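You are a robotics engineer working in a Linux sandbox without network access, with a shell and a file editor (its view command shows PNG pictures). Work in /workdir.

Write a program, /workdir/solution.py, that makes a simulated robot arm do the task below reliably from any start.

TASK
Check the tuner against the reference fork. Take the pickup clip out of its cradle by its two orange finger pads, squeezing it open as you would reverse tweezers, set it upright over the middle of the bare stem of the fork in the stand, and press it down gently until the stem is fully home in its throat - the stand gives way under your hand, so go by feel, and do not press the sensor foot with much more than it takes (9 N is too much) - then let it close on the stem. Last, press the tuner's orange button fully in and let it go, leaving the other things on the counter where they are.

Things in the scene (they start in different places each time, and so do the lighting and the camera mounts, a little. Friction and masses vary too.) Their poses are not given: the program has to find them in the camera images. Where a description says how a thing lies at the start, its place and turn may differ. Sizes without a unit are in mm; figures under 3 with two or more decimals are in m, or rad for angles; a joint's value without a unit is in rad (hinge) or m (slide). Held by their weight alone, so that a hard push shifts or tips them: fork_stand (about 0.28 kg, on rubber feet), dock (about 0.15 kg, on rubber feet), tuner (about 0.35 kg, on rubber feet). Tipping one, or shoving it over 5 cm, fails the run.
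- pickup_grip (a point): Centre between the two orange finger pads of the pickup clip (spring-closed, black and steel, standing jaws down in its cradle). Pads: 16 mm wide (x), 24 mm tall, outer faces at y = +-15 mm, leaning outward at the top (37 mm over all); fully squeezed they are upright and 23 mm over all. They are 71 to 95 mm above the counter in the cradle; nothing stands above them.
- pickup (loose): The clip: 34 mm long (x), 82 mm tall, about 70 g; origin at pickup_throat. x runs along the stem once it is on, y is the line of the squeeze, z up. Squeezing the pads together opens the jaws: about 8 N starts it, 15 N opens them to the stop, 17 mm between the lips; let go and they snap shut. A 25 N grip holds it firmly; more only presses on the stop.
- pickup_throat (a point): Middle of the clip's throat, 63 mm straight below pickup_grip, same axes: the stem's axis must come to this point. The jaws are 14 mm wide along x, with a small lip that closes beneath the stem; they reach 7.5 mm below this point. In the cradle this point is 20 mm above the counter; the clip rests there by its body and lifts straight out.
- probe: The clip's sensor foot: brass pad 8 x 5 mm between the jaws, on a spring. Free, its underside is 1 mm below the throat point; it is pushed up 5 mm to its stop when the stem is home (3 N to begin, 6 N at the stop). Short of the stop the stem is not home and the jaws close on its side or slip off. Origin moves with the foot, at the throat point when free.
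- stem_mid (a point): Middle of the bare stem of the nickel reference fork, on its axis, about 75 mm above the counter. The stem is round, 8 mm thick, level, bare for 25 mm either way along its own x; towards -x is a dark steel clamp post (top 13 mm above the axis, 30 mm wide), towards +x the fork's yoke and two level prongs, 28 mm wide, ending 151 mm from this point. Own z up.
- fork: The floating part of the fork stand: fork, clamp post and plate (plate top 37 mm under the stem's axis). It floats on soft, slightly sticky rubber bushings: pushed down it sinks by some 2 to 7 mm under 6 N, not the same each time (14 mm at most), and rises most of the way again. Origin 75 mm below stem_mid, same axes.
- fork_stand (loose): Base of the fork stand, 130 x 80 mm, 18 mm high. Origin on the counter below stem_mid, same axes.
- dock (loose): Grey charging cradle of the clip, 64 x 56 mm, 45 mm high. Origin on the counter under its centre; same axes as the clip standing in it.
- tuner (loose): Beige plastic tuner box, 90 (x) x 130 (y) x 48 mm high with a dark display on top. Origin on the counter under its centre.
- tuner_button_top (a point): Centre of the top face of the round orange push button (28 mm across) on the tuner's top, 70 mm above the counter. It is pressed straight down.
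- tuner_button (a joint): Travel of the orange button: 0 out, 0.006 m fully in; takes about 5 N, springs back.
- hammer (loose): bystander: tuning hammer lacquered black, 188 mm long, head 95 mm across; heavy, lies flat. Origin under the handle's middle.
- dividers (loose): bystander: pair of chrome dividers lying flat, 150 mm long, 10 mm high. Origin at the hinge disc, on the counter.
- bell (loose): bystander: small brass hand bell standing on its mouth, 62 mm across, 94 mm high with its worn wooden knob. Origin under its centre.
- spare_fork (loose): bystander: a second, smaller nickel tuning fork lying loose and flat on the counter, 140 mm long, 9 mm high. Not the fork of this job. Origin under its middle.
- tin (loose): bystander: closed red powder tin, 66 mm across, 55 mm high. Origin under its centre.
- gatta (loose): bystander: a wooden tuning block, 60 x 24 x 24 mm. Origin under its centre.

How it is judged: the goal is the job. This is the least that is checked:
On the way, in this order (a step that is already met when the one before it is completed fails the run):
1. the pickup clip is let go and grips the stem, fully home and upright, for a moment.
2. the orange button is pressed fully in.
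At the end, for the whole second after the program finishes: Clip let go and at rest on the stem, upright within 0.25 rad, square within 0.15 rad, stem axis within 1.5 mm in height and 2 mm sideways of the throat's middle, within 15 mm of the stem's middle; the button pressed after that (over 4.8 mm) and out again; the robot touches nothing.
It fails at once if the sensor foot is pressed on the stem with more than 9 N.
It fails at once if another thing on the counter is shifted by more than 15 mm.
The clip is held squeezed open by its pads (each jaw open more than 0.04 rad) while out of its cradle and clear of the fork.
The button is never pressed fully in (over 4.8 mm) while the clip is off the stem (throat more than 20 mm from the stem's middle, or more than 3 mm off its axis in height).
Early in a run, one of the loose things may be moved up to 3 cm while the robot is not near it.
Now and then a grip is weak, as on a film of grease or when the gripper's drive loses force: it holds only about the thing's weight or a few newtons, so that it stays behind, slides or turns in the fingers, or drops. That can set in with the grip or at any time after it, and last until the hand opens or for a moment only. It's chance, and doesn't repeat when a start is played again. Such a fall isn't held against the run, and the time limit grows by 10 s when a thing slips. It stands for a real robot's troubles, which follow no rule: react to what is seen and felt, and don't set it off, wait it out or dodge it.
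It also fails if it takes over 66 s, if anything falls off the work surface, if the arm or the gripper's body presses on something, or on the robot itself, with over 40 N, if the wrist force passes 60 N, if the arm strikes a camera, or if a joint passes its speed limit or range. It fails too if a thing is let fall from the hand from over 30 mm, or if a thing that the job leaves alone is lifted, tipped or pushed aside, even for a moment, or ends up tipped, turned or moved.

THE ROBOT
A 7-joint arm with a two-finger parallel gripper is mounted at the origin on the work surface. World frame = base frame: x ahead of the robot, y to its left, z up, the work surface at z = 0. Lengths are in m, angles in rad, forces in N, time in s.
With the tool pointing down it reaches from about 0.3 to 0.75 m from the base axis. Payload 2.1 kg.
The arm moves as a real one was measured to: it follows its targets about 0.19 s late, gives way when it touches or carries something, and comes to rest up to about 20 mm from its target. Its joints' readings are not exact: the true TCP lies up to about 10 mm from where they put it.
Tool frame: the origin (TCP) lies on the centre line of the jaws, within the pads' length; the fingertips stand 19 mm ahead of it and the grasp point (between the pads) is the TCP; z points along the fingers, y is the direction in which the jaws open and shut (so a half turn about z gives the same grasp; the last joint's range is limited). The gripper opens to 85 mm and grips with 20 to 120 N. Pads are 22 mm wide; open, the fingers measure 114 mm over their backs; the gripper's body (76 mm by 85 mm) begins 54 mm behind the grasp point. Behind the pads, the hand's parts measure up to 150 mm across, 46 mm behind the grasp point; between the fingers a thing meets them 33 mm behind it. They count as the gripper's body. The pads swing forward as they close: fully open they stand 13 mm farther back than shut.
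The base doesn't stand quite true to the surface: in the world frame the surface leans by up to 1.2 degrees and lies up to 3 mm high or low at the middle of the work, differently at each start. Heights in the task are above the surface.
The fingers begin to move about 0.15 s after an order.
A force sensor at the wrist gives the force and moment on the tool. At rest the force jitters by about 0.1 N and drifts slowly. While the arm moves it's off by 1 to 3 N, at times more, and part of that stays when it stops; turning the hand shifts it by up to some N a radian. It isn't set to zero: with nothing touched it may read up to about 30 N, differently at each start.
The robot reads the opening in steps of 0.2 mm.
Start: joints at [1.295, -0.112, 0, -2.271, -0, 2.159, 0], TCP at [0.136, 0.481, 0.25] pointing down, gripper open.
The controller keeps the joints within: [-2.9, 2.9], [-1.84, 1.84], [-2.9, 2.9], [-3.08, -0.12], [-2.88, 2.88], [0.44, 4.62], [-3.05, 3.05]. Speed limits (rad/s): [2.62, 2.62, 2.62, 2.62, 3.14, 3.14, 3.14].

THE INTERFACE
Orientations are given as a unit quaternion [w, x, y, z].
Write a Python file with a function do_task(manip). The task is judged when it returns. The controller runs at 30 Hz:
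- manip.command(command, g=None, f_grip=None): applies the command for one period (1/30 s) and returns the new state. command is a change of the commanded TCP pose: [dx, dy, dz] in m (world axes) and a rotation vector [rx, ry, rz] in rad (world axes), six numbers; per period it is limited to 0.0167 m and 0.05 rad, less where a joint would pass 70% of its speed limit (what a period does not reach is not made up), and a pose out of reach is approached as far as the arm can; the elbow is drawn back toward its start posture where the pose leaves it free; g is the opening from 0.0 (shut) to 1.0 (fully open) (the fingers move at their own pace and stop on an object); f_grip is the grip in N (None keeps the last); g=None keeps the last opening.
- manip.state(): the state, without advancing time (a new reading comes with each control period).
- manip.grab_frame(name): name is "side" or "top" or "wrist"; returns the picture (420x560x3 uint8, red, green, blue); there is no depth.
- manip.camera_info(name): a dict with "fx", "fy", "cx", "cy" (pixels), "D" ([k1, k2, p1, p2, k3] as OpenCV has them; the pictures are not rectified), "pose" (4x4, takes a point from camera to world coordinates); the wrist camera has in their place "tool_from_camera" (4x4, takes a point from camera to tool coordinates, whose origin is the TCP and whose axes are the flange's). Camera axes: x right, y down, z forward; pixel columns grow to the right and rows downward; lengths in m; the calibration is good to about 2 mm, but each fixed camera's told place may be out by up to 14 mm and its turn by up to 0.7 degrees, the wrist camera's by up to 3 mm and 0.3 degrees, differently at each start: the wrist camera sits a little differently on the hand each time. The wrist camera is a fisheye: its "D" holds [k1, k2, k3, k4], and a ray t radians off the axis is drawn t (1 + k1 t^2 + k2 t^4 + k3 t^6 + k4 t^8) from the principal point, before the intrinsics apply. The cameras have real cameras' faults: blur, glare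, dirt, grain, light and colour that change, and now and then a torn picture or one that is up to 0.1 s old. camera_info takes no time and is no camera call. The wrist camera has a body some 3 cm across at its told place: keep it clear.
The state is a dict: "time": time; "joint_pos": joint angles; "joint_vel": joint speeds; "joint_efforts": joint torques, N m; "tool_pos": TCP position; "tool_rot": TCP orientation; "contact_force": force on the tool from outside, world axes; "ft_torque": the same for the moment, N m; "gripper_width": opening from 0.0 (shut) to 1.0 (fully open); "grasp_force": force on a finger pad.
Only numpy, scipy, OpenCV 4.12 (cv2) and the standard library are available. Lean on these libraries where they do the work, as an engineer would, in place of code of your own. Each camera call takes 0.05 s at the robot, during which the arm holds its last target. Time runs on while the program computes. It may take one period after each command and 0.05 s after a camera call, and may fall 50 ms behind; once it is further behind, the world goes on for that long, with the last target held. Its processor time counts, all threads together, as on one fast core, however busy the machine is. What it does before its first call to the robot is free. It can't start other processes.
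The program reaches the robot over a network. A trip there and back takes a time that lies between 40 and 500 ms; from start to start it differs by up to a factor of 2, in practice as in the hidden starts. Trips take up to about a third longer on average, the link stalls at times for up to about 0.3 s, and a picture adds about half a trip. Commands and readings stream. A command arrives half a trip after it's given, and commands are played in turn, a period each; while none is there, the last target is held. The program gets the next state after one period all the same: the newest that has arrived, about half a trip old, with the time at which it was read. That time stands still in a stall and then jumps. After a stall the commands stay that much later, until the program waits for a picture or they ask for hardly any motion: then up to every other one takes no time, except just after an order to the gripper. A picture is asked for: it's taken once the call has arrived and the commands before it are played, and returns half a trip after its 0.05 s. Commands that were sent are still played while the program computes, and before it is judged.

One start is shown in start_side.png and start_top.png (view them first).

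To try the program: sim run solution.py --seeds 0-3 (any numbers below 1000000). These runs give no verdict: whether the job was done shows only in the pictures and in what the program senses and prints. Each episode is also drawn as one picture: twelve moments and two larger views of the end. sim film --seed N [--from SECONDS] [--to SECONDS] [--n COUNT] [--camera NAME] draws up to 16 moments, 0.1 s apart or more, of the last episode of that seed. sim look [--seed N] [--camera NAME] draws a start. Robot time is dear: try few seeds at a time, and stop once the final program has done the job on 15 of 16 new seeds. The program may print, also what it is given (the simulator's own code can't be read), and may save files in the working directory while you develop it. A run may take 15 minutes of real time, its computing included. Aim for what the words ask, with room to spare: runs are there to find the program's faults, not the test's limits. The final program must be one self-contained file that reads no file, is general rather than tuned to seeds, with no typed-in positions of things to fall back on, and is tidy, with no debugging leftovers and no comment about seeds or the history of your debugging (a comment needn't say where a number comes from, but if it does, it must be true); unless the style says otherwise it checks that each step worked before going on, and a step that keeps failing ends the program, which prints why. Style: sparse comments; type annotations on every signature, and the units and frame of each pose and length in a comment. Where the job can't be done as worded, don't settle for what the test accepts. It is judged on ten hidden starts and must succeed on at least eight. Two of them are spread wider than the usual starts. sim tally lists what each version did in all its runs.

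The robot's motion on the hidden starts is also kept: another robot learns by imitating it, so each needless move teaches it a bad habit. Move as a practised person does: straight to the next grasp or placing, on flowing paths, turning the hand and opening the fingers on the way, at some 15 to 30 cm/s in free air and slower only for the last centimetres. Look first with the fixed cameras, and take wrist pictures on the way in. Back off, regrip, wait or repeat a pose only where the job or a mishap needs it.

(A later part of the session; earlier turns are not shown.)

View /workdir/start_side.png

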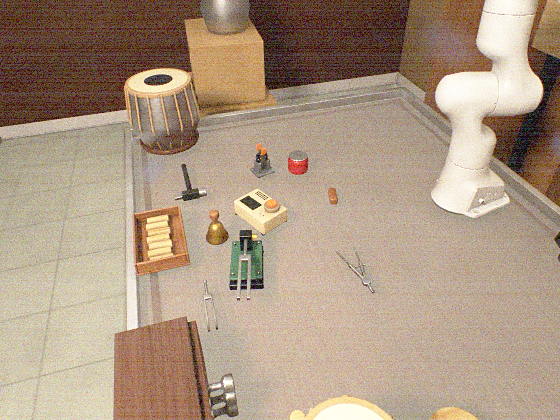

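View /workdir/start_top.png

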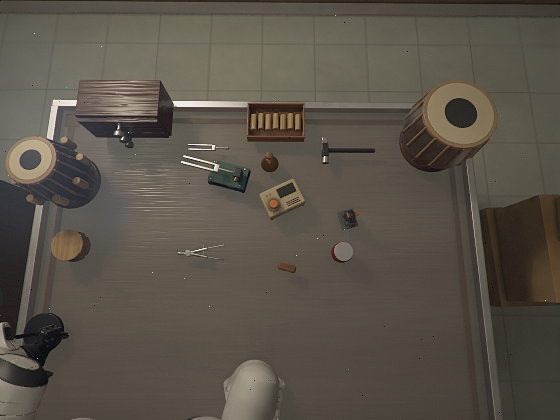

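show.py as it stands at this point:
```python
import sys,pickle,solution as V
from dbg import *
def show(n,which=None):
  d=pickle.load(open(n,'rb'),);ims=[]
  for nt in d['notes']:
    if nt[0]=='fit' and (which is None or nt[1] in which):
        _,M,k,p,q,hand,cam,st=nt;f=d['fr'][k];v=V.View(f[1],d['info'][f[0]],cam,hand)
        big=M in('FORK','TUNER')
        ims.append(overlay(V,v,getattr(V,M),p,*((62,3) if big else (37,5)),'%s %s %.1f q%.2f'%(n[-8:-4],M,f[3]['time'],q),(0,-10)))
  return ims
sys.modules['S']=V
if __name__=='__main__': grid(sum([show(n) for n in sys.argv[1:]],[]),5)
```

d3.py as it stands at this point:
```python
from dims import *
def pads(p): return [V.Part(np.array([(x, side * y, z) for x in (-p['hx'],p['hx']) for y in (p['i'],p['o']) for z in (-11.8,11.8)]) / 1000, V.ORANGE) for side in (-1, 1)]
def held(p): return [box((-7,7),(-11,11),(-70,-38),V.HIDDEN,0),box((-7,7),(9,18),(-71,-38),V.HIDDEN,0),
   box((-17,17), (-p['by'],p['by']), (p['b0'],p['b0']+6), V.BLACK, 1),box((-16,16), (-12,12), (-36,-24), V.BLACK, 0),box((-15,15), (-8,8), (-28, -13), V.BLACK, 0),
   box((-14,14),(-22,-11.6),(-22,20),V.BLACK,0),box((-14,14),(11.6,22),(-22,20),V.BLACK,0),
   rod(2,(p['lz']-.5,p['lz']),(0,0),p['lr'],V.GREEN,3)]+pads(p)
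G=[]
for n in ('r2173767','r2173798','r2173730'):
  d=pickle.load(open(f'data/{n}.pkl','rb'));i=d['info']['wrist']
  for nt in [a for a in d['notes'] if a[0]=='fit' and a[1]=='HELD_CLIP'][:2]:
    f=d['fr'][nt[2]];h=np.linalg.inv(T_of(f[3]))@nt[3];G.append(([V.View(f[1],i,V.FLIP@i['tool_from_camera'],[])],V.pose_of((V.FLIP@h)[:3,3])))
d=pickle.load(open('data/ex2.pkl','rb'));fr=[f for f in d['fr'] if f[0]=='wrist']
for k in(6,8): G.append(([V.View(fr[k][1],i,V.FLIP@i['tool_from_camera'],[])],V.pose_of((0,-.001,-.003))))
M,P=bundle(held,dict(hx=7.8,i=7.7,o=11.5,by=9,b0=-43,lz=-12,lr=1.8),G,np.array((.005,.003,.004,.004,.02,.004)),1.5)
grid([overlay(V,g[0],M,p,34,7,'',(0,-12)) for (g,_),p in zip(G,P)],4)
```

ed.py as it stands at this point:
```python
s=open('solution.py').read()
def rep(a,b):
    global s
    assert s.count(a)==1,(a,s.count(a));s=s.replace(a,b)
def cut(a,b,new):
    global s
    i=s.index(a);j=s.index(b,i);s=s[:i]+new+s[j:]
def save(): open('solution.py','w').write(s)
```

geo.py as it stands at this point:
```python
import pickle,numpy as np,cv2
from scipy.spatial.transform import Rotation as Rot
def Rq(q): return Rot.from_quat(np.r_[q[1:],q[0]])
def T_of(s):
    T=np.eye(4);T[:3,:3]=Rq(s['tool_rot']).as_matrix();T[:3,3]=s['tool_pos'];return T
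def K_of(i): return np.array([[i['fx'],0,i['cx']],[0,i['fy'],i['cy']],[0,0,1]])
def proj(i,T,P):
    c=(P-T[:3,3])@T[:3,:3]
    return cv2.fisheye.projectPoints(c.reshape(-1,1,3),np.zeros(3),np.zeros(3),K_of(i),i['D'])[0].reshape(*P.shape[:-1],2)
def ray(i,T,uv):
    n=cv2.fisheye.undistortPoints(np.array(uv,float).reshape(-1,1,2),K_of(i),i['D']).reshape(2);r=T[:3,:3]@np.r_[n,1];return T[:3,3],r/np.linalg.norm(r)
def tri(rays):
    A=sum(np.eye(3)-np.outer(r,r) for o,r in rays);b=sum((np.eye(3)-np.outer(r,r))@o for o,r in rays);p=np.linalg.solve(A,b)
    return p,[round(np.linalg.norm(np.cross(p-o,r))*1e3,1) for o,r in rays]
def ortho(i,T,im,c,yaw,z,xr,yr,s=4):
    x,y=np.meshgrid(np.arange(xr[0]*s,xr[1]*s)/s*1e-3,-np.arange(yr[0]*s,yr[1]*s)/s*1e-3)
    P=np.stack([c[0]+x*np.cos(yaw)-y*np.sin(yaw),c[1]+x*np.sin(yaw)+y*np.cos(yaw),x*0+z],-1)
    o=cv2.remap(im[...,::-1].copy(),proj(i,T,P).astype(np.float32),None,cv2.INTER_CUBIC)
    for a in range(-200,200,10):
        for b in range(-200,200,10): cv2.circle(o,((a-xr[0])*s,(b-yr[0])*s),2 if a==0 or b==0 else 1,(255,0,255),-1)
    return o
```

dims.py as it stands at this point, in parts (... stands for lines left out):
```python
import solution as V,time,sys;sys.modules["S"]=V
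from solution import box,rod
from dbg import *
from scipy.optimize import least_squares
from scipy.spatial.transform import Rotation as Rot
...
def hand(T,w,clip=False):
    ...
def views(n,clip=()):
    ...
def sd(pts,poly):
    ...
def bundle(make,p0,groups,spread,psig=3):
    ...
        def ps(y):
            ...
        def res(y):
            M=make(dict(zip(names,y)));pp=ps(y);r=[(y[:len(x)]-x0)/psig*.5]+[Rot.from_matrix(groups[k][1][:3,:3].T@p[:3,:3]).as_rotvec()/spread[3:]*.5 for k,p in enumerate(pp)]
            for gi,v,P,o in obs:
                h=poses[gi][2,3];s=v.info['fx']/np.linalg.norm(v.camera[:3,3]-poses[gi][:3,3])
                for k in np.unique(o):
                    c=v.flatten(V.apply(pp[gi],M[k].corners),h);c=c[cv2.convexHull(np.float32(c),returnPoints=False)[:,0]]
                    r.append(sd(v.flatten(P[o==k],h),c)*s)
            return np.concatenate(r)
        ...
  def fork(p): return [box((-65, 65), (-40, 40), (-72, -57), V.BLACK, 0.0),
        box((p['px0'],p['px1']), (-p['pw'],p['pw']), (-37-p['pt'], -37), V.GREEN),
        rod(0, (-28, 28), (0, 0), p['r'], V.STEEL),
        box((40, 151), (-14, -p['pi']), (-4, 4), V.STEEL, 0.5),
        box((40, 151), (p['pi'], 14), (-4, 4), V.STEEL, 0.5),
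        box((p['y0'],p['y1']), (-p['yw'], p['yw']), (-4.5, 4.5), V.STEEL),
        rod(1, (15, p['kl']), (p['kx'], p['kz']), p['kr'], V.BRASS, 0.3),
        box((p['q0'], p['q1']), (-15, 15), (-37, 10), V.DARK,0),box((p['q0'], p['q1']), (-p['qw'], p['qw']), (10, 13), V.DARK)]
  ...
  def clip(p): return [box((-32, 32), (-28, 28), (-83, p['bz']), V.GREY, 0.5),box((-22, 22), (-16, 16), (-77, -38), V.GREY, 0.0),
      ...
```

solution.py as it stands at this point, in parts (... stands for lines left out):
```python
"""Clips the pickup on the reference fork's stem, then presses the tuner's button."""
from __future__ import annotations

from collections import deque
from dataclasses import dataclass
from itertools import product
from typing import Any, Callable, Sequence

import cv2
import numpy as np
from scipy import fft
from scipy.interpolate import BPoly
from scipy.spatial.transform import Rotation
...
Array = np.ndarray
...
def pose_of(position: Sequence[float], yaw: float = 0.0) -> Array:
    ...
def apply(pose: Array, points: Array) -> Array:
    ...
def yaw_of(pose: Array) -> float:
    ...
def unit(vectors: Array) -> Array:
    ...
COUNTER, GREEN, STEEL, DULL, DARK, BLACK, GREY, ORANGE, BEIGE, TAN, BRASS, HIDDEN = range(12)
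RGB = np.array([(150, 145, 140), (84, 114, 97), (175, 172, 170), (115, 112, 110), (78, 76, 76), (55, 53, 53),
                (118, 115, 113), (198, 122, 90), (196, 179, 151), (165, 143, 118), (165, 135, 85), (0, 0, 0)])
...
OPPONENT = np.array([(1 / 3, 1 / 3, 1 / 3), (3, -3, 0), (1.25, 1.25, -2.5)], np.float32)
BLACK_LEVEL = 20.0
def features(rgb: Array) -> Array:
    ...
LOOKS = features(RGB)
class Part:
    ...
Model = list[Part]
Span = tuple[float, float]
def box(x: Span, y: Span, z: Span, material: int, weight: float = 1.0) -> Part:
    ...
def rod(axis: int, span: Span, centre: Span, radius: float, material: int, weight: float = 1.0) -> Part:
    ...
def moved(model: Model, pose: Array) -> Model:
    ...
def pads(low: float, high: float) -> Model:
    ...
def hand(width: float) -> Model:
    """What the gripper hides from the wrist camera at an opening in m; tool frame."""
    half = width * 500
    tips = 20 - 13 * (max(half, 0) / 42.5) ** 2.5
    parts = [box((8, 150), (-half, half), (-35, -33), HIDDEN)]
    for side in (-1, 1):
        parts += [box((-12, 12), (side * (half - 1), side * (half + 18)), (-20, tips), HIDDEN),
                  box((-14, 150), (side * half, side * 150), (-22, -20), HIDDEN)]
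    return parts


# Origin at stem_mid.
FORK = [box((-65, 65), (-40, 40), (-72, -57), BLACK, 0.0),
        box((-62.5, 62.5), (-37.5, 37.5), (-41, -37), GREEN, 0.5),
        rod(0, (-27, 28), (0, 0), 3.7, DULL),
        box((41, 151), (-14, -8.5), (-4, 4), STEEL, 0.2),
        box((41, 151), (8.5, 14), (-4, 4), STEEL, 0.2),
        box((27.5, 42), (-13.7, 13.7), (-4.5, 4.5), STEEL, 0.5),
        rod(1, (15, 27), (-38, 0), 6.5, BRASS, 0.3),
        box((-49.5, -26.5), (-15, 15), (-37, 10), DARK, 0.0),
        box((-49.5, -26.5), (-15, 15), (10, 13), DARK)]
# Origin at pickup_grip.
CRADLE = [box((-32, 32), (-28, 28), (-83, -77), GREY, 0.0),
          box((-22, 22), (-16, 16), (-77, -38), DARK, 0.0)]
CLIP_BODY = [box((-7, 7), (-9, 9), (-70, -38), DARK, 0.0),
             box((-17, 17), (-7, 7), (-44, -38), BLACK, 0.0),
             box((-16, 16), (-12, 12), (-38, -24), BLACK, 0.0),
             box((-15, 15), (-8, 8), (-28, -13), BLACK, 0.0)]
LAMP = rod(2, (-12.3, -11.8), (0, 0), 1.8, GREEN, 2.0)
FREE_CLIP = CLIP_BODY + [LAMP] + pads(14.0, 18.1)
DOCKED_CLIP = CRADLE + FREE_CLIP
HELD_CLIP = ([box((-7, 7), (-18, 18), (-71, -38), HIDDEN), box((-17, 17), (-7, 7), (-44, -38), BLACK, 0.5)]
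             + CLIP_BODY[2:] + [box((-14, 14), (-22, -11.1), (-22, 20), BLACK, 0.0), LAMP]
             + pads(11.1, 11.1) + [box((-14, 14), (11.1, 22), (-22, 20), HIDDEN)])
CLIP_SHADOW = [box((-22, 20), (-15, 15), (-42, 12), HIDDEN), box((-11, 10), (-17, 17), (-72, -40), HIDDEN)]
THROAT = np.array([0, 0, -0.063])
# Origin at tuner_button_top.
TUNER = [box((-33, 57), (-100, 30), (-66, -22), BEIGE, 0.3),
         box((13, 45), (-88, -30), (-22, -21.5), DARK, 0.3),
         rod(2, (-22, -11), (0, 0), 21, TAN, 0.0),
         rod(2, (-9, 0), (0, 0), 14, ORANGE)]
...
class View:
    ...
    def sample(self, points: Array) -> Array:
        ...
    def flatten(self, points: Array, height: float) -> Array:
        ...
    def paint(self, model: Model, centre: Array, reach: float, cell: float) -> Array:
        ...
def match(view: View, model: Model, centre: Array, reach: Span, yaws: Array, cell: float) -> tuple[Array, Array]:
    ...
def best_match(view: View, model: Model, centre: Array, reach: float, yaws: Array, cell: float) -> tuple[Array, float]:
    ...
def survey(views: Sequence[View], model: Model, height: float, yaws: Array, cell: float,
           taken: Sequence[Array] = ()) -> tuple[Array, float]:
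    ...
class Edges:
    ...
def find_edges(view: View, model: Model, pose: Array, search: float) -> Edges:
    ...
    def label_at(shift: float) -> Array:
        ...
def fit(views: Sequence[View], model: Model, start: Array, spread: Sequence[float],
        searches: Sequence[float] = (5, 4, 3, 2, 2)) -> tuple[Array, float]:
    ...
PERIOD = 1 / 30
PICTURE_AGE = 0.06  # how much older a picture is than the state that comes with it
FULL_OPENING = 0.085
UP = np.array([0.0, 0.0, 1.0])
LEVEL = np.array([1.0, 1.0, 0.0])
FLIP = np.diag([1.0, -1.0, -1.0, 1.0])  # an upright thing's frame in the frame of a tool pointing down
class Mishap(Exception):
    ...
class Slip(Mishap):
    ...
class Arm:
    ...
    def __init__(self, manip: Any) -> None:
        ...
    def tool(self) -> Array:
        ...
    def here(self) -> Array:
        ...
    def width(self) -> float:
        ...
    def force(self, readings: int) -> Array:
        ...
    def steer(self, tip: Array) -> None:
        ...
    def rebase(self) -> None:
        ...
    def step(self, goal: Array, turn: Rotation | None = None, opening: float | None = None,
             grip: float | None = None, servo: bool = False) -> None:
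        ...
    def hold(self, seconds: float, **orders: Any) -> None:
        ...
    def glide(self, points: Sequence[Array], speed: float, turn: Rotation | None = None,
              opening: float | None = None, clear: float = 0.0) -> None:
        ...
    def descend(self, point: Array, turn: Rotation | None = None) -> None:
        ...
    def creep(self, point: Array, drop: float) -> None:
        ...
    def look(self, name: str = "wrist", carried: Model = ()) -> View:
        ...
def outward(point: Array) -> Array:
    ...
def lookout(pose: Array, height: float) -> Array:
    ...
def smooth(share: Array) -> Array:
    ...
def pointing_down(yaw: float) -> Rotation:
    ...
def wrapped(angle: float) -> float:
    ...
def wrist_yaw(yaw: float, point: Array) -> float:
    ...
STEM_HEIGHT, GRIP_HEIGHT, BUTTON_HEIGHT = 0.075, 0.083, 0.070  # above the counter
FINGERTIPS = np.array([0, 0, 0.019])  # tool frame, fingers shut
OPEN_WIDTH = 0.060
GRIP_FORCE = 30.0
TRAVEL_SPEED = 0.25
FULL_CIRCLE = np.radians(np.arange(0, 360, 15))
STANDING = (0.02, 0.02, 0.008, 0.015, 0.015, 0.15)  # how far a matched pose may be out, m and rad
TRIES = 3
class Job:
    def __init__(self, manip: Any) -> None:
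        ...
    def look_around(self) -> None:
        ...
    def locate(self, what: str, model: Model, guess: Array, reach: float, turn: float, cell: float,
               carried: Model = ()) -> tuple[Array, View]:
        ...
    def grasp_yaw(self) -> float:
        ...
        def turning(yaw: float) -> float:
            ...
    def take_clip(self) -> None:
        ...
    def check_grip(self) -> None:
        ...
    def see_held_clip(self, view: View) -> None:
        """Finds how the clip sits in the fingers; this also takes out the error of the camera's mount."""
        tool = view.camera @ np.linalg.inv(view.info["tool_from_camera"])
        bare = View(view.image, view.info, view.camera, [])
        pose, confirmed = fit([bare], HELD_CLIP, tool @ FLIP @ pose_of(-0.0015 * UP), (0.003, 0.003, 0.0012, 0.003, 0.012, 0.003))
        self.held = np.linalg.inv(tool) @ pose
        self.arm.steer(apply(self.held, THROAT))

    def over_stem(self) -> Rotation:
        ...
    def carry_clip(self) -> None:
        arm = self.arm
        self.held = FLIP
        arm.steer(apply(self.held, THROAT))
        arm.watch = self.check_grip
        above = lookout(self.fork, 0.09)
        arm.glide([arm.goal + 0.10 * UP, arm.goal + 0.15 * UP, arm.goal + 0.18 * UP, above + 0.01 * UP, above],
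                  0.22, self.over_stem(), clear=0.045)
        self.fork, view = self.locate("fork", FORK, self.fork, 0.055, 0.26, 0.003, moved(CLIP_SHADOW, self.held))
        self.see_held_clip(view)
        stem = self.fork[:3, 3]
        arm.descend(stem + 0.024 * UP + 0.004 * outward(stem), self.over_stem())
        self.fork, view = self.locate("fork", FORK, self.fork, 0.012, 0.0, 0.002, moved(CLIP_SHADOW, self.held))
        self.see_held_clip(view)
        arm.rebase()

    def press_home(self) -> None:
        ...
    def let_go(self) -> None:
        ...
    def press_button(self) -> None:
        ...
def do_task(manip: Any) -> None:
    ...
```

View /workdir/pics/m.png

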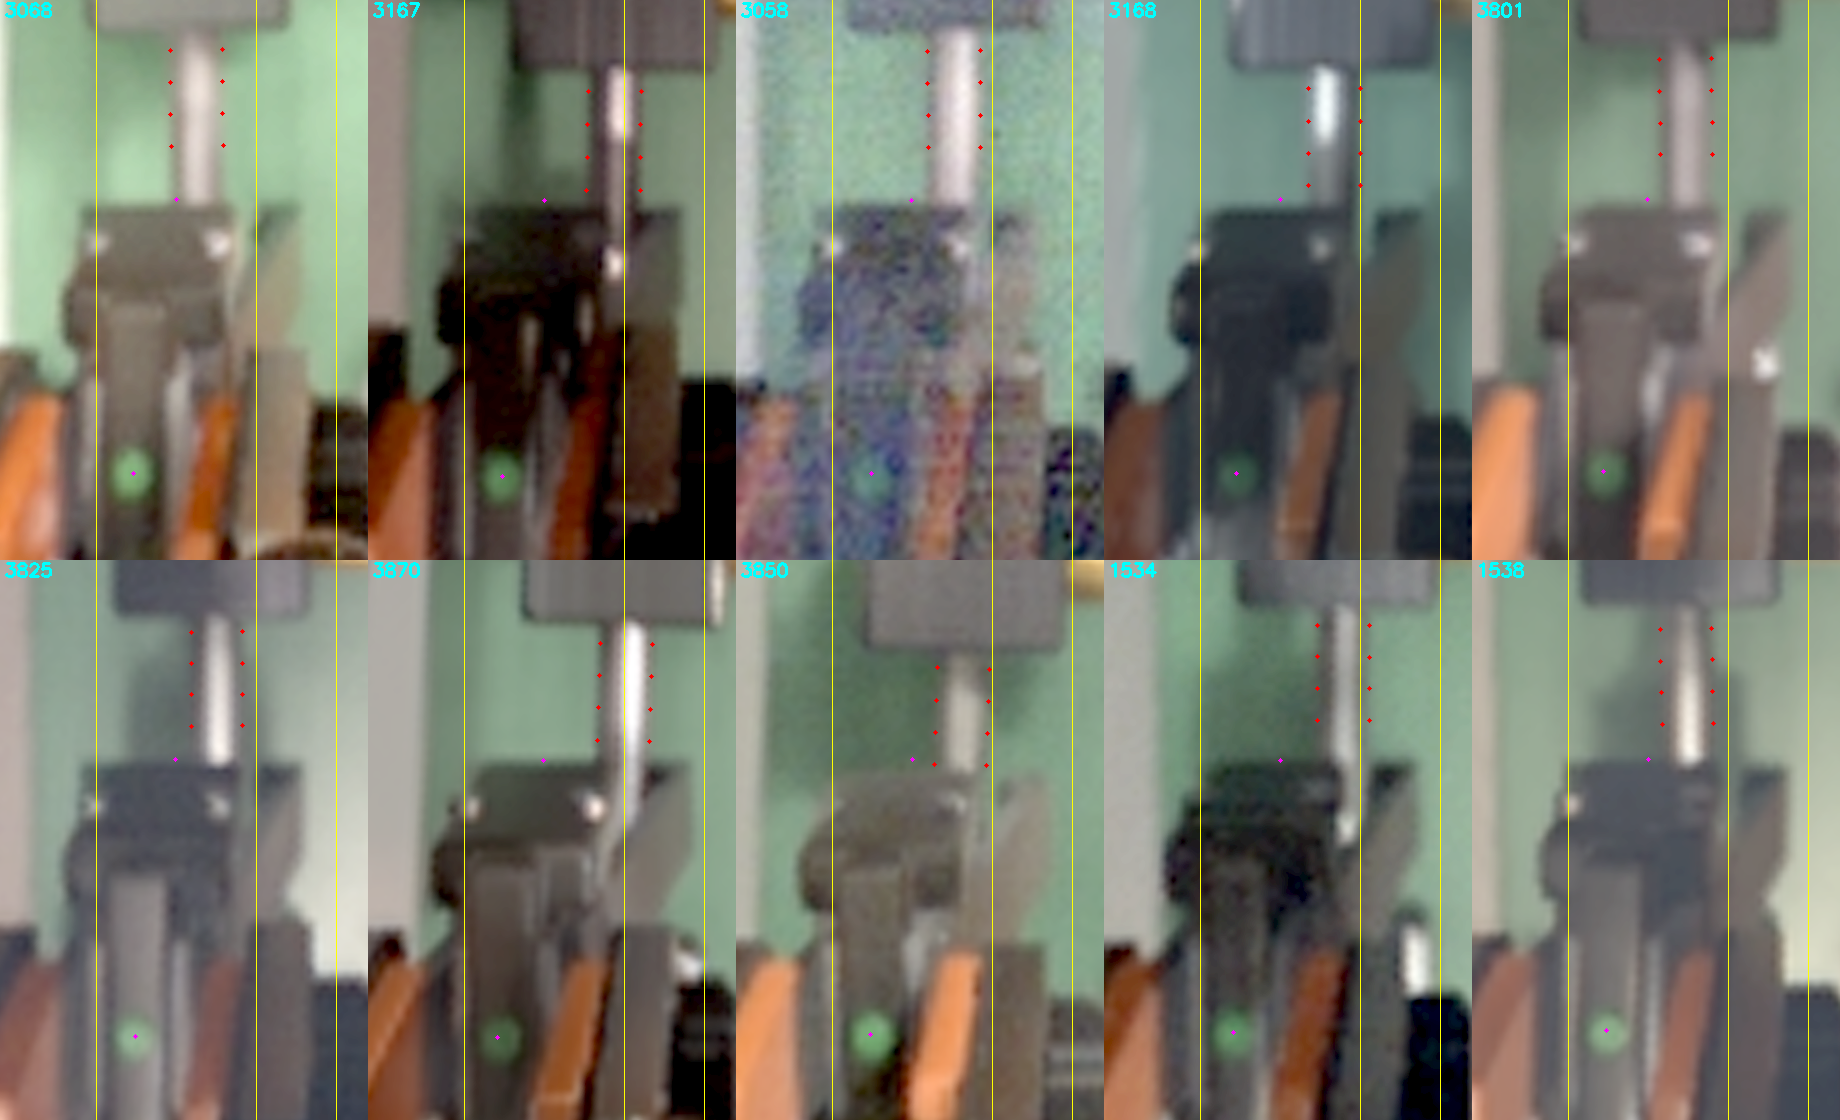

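```bash
cd /workdir; python3 - <<'E'
from show import *
ims=[]
def crop(im,x,y,w,h,z): 
    o=cv2.resize(im[y:y+h,x:x+w,::-1],None,fx=z,fy=z,interpolation=cv2.INTER_LANCZOS4).astype(float);return np.uint8(255*(o/o.max())**.6)
for n in ('r2183068','r2183825','r2183801','r2183870'):
    d=pickle.load(open(f'data/{n}.pkl','rb'));W=[f for f in d['fr'] if f[0]=='wrist']
    ims+=[crop(W[k][1],218,212,66,66,7) for k in(1,2,3,4)]
grid(ims,4)
E
grep -E "DOCKED|take_clip|^seed.*ran" out_4-11.txt | grep -v match
```

View /workdir/pics/m.png

```text
seed 4: ran (23.24 s, 0.2 s of it while the program computed)
      5.1   fit DOCKED_CLIP [ 573.1 -340.5   88.2] 0.6 q0.90 tip in it [ 7.3  1.7 73.2]
      6.5   fit DOCKED_CLIP [ 574.7 -342.2   87.9] 0.7 q0.82 tip in it [-1.4  3.3 15.1]
      8.9 take_clip done; err [ 1.7 -1.3  4.4] w 22.0
seed 5: ran (26.57 s, 0.17 s of it while the program computed)
      4.4   fit DOCKED_CLIP [ 588.  -177.4   83.1] -5.9 q1.00 tip in it [10.4  9.4 79.7]
      5.9   fit DOCKED_CLIP [ 590.1 -176.1   80.9] -5.2 q0.88 tip in it [-2.3  0.3 18.1]
      7.3 take_clip done; err [-0.  -0.5  3.8] w 22.0
seed 6: ran (22.64 s, 0.22 s of it while the program computed)
      4.7   fit DOCKED_CLIP [ 566.3 -246.7   89.6] -11.2 q0.91 tip in it [ 9.   1.4 72.3]
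      6.2   fit DOCKED_CLIP [ 568.9 -247.5   90. ] -10.9 q0.79 tip in it [-2.8  2.8 15.4]
      8.6 take_clip done; err [ 1.9 -1.4  4.1] w 21.9
seed 7: ran (24.73 s, 0.15 s of it while the program computed)
      4.5   fit DOCKED_CLIP [ 560.4 -254.5   85.2] 20.0 q0.98 tip in it [13.2  0.8 77.1]
      6.0   fit DOCKED_CLIP [ 561.1 -251.6   86.2] 20.3 q0.81 tip in it [-0.4  0.2 14.6]
      7.3 take_clip done; err [ 0.3 -1.2  4.3] w 21.9
seed 8: ran (28.87 s, 0.27 s of it while the program computed)
      4.7   fit DOCKED_CLIP [ 559.3 -197.7   87.6] -14.0 q1.00 tip in it [ 11.  -15.4  74.6]
      6.2   fit DOCKED_CLIP [ 562.9 -198.3   86. ] -13.9 q0.83 tip in it [-4.3  1.3 17.8]
      8.4 take_clip done; err [ 2.9 -0.9  4.5] w 21.9
seed 9: ran (26.06 s, 0.17 s of it while the program computed)
      4.1   fit DOCKED_CLIP [ 585.4 -167.6   85.5] 6.0 q0.83 tip in it [21.9 21.8 77.6]
      5.8   fit DOCKED_CLIP [ 586.1 -165.7   85.4] 5.2 q0.80 tip in it [-0.6  0.8 16.2]
      7.1 take_clip done; err [ 0.6 -0.8  3.9] w 22.0
seed 10: ran (26.56 s, 0.26 s of it while the program computed)
      4.5   fit DOCKED_CLIP [ 505.4 -281.8   82. ] 4.1 q0.89 tip in it [ 6.3 15.9 82.7]
      6.2   fit DOCKED_CLIP [ 506.3 -279.3   84.1] 4.4 q0.83 tip in it [-0.5 -0.2 15.3]
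      7.5 take_clip done; err [ 0.4 -0.9  2.8] w 22.0
seed 11: ran (24.58 s, 0.33 s of it while the program computed)
      3.6   fit DOCKED_CLIP [437.9  10.7  81.8] -10.7 q0.89 tip in it [16.1  2.  83. ]
      5.2   fit DOCKED_CLIP [438.3  12.7  80.7] -8.7 q0.85 tip in it [-1.3 -2.  19.8]
      6.6 take_clip done; err [1.4 0.4 3.4] w 22.0
```

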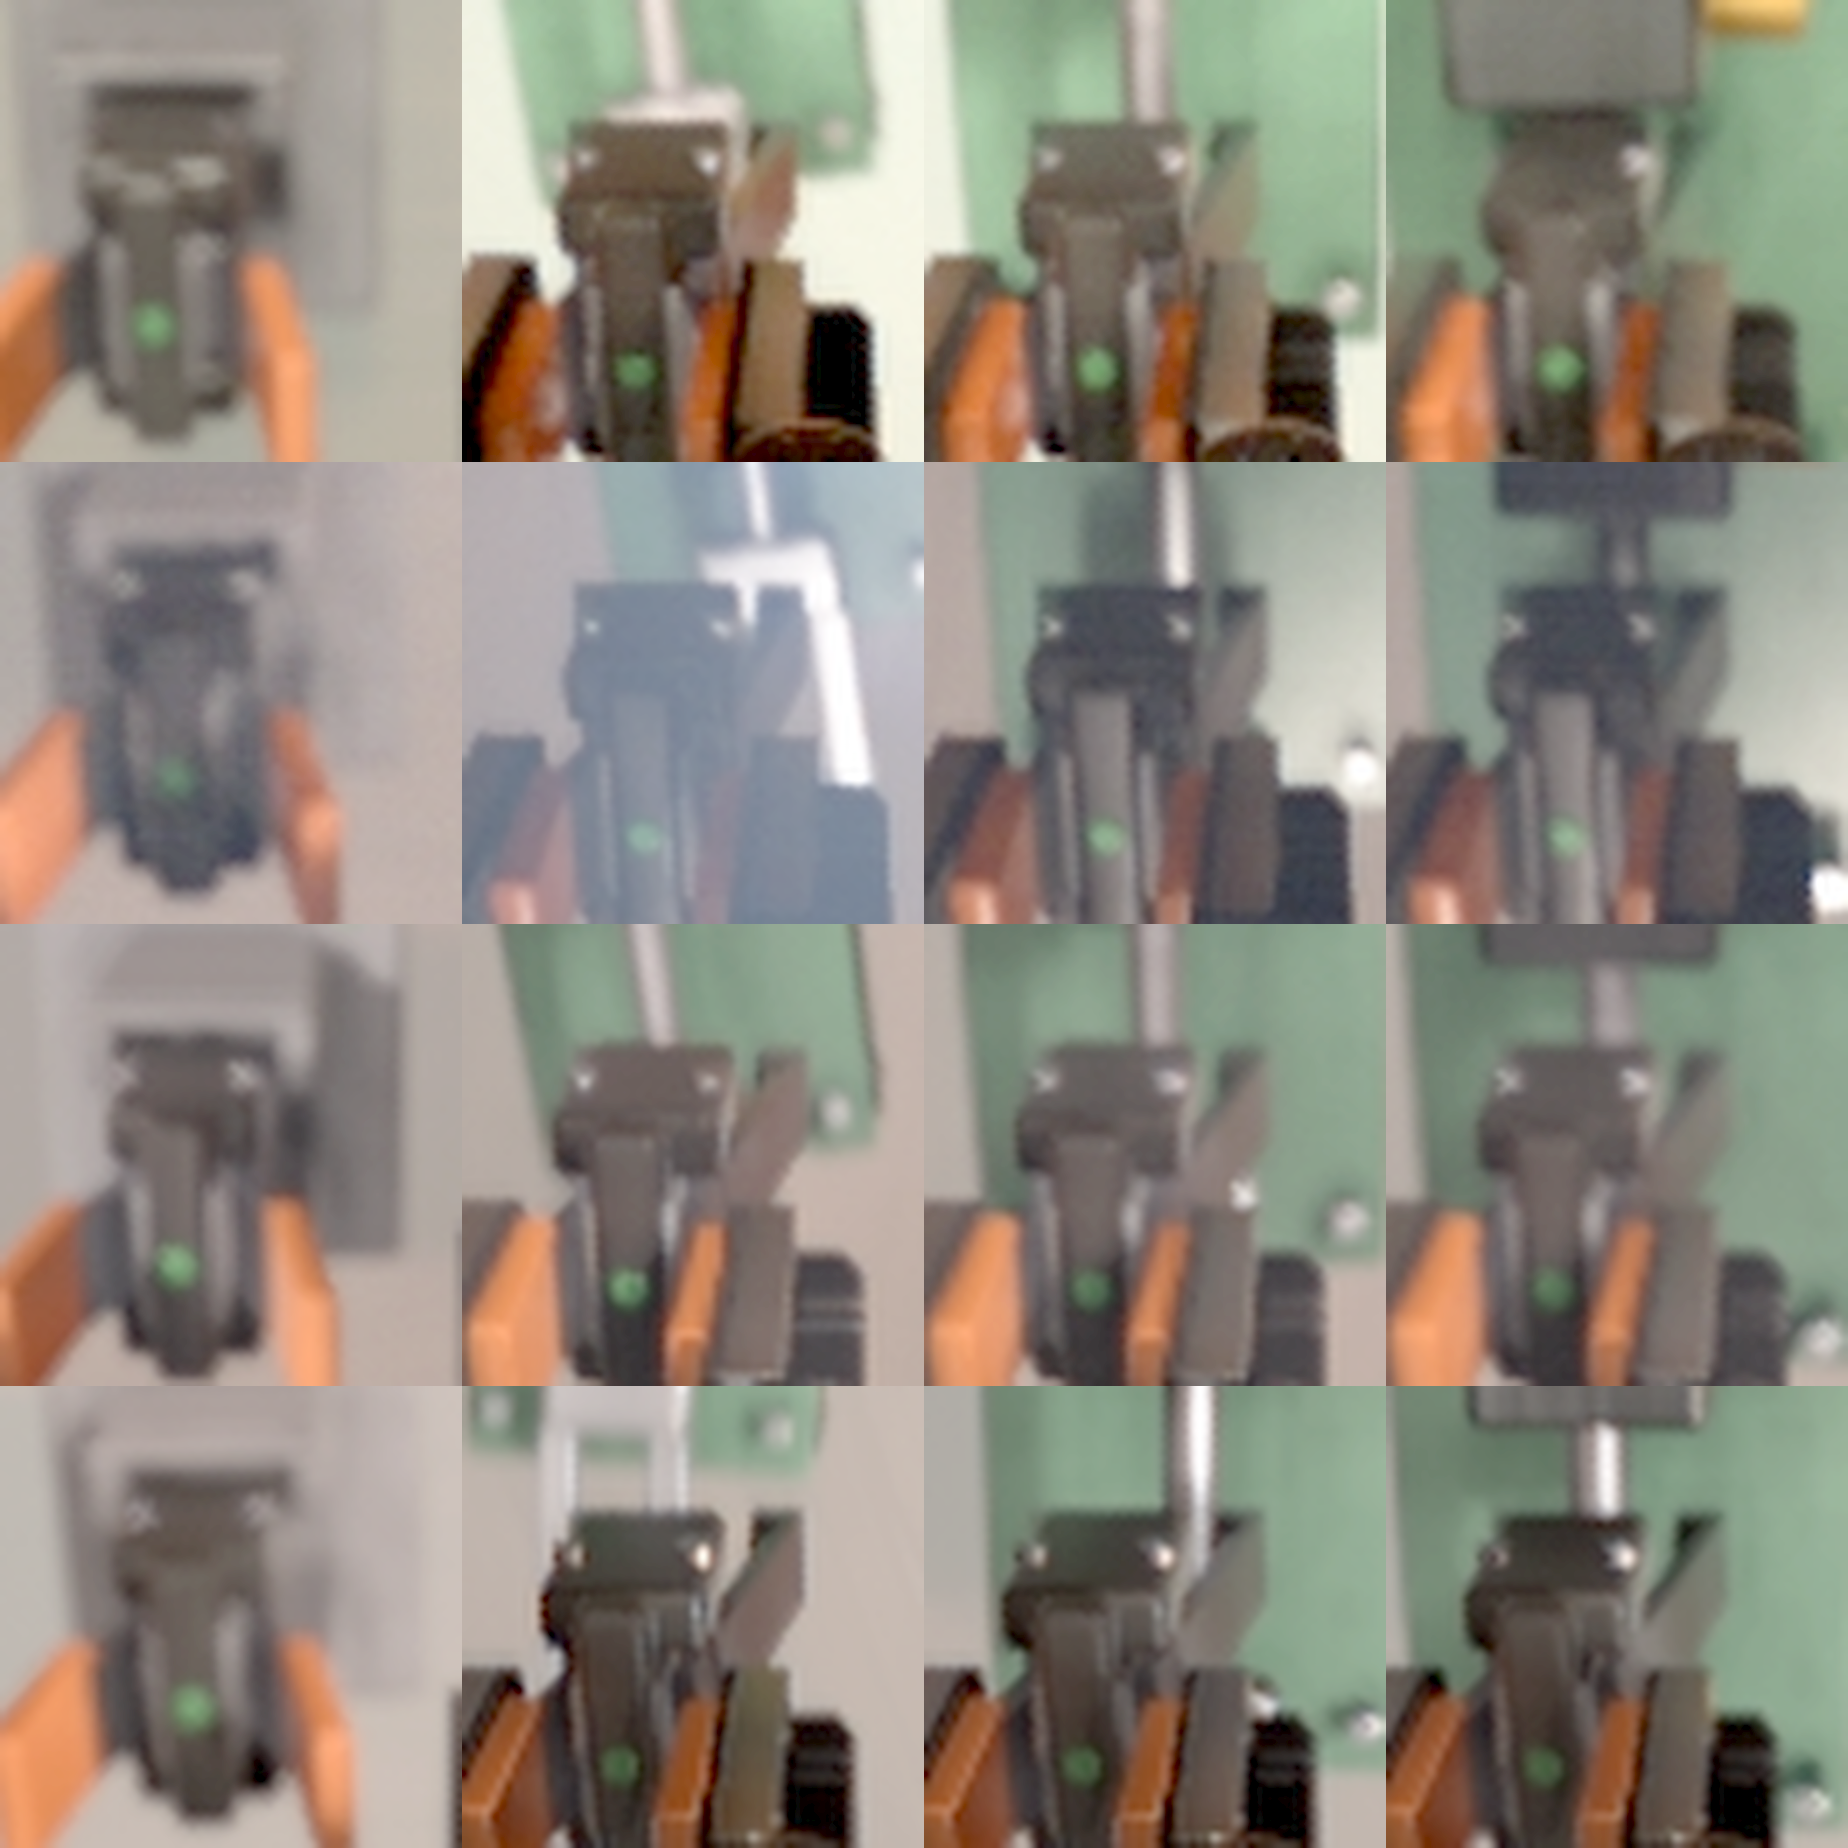

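```bash
cd /workdir; cat > d3.py <<'E'
from dims import *
import re
def jaw(p,s,w): return V.Part(np.array([(x,s*y,z) for x in(-7,7) for y,z in ((p['J'],-70.5),(p['J']-p['jt'],-70.5),(p['K'],-36),(p['K']-2,-36))])/1000,V.DARK,w)
def held(p): return [jaw(p,-1,.5),jaw(p,1,1),
   box((-17,17), (-p['by'],p['by']), (p['b0'],-28), V.BLACK, .7),box((-p['ux'],p['ux']), (-p['uy'],p['uy']), (p['u0'],p['u1']), V.BLACK, .7),box((-7,7), (-10,10), (-28,-10), V.BLACK, 0),box((-15,15), (-5,5), (-28, -13), V.BLACK, 0),
   box((-14,14),(-22,-11.1),(-22,20),V.BLACK,0),V.LAMP]+V.pads(11.1,11.1)+[box((-14,14),(11.1,22),(-22,20),V.HIDDEN,0)]
runs=re.findall(r'r\d{7}',open('out_4-11.txt').read())+['r2181534','r2181538','r2181484']
G=[]
for n in runs:
  d=pickle.load(open(f'data/{n}.pkl','rb'));i=d['info']['wrist'];N=[a for a in d['notes'] if a[0]=='fit' and a[1]=='HELD_CLIP'][:2]
  h=i['tool_from_camera']@np.linalg.inv(N[1][6])@N[1][3]
  G.append(([V.View(d['fr'][nt[2]][1],i,V.FLIP@i['tool_from_camera'],[]) for nt in N],V.pose_of((V.FLIP@h)[:3,3]*[1,1,0]+[0,0,-.002])))
M,P=bundle(held,dict(J=16,jt=4,K=11,by=8,b0=-43,ux=15,uy=10.5,u0=-28,u1=-20),G,np.array((.005,.003,.002,.03,.012,.004)),1.5)
for n,p in zip(runs,P): print(n,V.apply(p,V.THROAT)*1e3)
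grid([np.uint8(255*(overlay(V,g[1],M,p,30,6,n,(2,-18))/255)**.7) for (g,_),p,n in zip(G,P,runs)],4)
E
sed -i "s/r=\[(y\[:len(x)\]-x0)\/psig\*.5\]+/r=[(y[:len(x)]-x0)\/psig*.5]+[(p-groups[k][1])[:3,3]\/spread[:3] for k,p in enumerate(pp)]+/" dims.py; time python3 d3.py
```

View /workdir/pics/m.png

```text
{'J': 16.5, 'jt': 6.3, 'K': 11.9, 'by': 8.6, 'b0': -42.5, 'ux': 15.9, 'uy': 8.4, 'u0': -27.4, 'u1': -19.2}
[ 0.8 -0.7 -2.9] [-0.7 -0.3 -1.8]
[ 2.1 -0.2 -2.6] [ 0.1 -0.7 -0.1]
[ 1.3  0.  -4. ] [-0.1 -0.2 -1.6]
[ 1.7 -1.6 -4. ] [ 0.5 -0.9  0.4]
[ 0.2 -1.7 -3.1] [-0.1 -1.   0. ]
[ 1.   0.5 -2. ] [-0.1  0.2 -1.2]
[ 0.2 -2.2  0.3] [ 0.2 -0.1  0.4]
[ 0.7  0.1 -3.4] [ 2.6 -2.1 -0.6]
[-0.5 -2.6 -0.9] [ 1.3  0.1 -0.5]
[ 1.1 -0.2 -2.1] [-0.1 -0.8  0. ]
[ 1.5 -0.9 -2.3] [-0.1 -1.9  0.9]
r2183068 [  1.1  -2.6 -65.9]
r2183167 [  2.9  -0.3 -65.6]
r2183058 [  1.6  -1.7 -67. ]
r2183168 [  2.7  -1.1 -67. ]
r2183801 [  1.3  -1.7 -66.1]
r2183825 [  0.8  -0.9 -65. ]
r2183870 [  0.3  -1.7 -62.7]
r2183850 [  3.1  -0.5 -66.4]
r2181534 [ -0.6  -3.1 -63.9]
r2181538 [  2.   -0.2 -65.1]
r2181484 [  3.5   0.1 -65.2]

real	1m31.854s
user	1m43.732s
sys	0m0.408s
```

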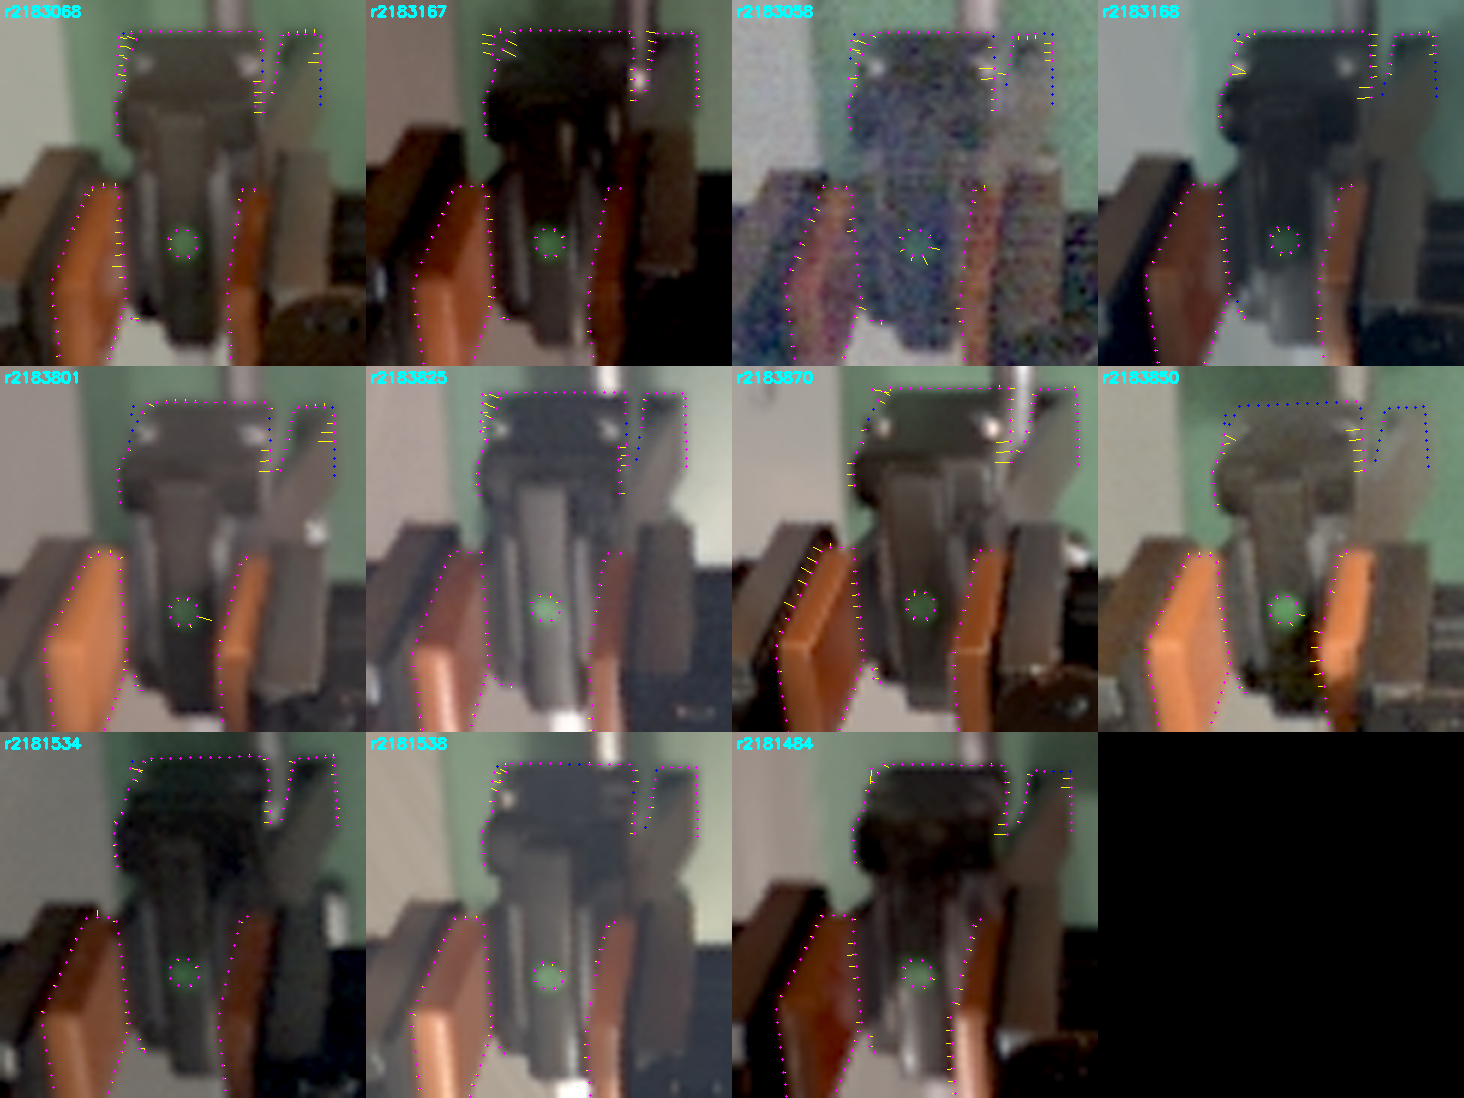

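```bash
cd /workdir; python3 - <<'E'
from ed import *
cut("CLIP_BODY = ","CLIP_SHADOW",'''BLOCKS = [box((-17, 17), (-8.4, 8.4), (-42.5, -28), BLACK, 0.5),
          box((-16, 16), (-8.4, 8.4), (-27.5, -19), BLACK, 0.5)]
SPINE = [box((-7, 7), (-10, 10), (-28, -10), BLACK, 0.0), box((-15, 15), (-6, 6), (-28, -13), BLACK, 0.0),
         rod(2, (-12.3, -11.8), (0, 0), 1.8, GREEN, 2.0)]
FREE_CLIP = ([box((-7, 7), (-9, 9), (-70, -38), DARK, 0.0)] + [replace(part, weight=0.0) for part in BLOCKS]
             + SPINE + pads(14.0, 18.1))
DOCKED_CLIP = CRADLE + FREE_CLIP
# Squeezed open above the fork's plate, with a finger on either side.
HELD_CLIP = ([box((-90, 60), (-40, 40), (-101, -100), GREEN, 0.0)]
             + leaves(7, (16.4, -70.5, 5.5), (11.9, -36, 2), DULL) + BLOCKS
             + [box((-14, 14), (-22, -11.1), (-22, 20), BLACK, 0.0)] + SPINE + pads(11.1, 11.1)
             + [box((-14, 14), (11.1, 22), (-19, 20), HIDDEN)])
''')
cut("def pads(","def hand(",'''def leaves(half_length: float, low: Sequence[float], high: Sequence[float], material: int) -> Model:
    """Two plates mirrored in y; each end is (|y| of the outer face, z, thickness), mm, clip frame."""
    return [Part(np.array([(x, side * (y - depth), z) for x in (-half_length, half_length)
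                           for y, z, thickness in (low, high) for depth in (0, thickness)]) / 1000, material)
            for side in (-1, 1)]


def pads(low: float, high: float) -> Model:
    """The finger pads, from |y| of their outer faces at the bottom and the top, mm."""
    return leaves(7.6, (low, -11.8, 3.6), (high, 11.8, 3.6), ORANGE)


''')
rep("import dataclass","import dataclass, replace")
rep("(0.003, 0.003, 0.0012, 0.003, 0.012, 0.003))","(0.003, 0.003, 0.0012, 0.03, 0.012, 0.003))")
save()
E
cat > t11.py <<'E'
from show import *
import re
from geo import Rot
np.set_printoptions(precision=1,suppress=True,linewidth=220,sign=' ')
ims=[]
for n in re.findall(r'r\d{7}',open('out_4-11.txt').read())+['r2181534','r2181538','r2181484']:
  d=pickle.load(open(f'data/{n}.pkl','rb'));i=d['info']['wrist'];o=[]
  for k,nt in enumerate([a for a in d['notes'] if a[0]=='fit' and a[1]=='HELD_CLIP']):
    v=V.View(d['fr'][nt[2]][1],i,V.FLIP@i['tool_from_camera'],[])
    p,q=V.fit([v],V.HELD_CLIP,V.pose_of(-.0015*V.UP),(.003,.003,.0012,.03,.012,.003),(4,3,3,2,2))
    o.append('%5.1f r%5.1f q%.2f'%(V.apply(p,V.THROAT)[1]*1e3,np.degrees(p[2,1]),q))
    if k==1: ims.append(np.uint8(255*(overlay(V,v,V.HELD_CLIP,p,30,6,n,(2,-18))/255)**.7))
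  print(n,' | '.join(o))
grid(ims,4)
E
python3 t11.py
```

View /workdir/pics/m.png

```text
r2183068  -2.1 r -1.5 q0.84 |  -1.8 r -1.3 q0.77 |  -1.8 r -1.2 q0.67
r2183167   0.2 r  0.2 q0.90 |  -0.2 r -0.1 q0.81 |   0.1 r  0.1 q0.77
r2183058  -1.0 r -1.3 q0.80 |  -0.7 r -1.0 q0.80 |  -0.6 r -0.9 q0.72
r2183168  -1.0 r  0.3 q0.78 |  -0.8 r  0.5 q0.80 |  -1.3 r  0.1 q0.72
r2183801  -1.0 r  0.5 q0.94 |  -0.8 r  0.7 q0.89 |  -0.9 r  0.6 q0.91
r2183825  -1.0 r -1.4 q0.52 |  -0.1 r -0.6 q0.73 |  -0.3 r -0.8 q0.69
r2183870  -1.9 r  0.4 q0.74 |  -1.6 r  0.7 q0.82 |  -1.7 r  0.6 q0.78
r2183850   0.0 r -0.2 q0.87 |   0.5 r  0.2 q0.84 |   0.5 r  0.2 q0.75
r2181534  -3.3 r -0.5 q0.75 |  -3.2 r -0.5 q0.85 |  -3.2 r -0.4 q0.90 |  -3.2 r -0.5 q0.80 |  -3.3 r -0.6 q0.86
r2181538   0.3 r  0.5 q0.83 |   0.0 r  0.2 q0.79 |   0.3 r  0.4 q0.72 |  -0.4 r -0.1 q0.73 |   0.1 r  0.3 q0.72
r2181484   0.2 r  1.0 q0.84 |   0.6 r  1.4 q0.81 |   0.7 r  1.5 q0.79 |   0.2 r  0.8 q0.72 |   0.9 r  1.7 q0.73
```

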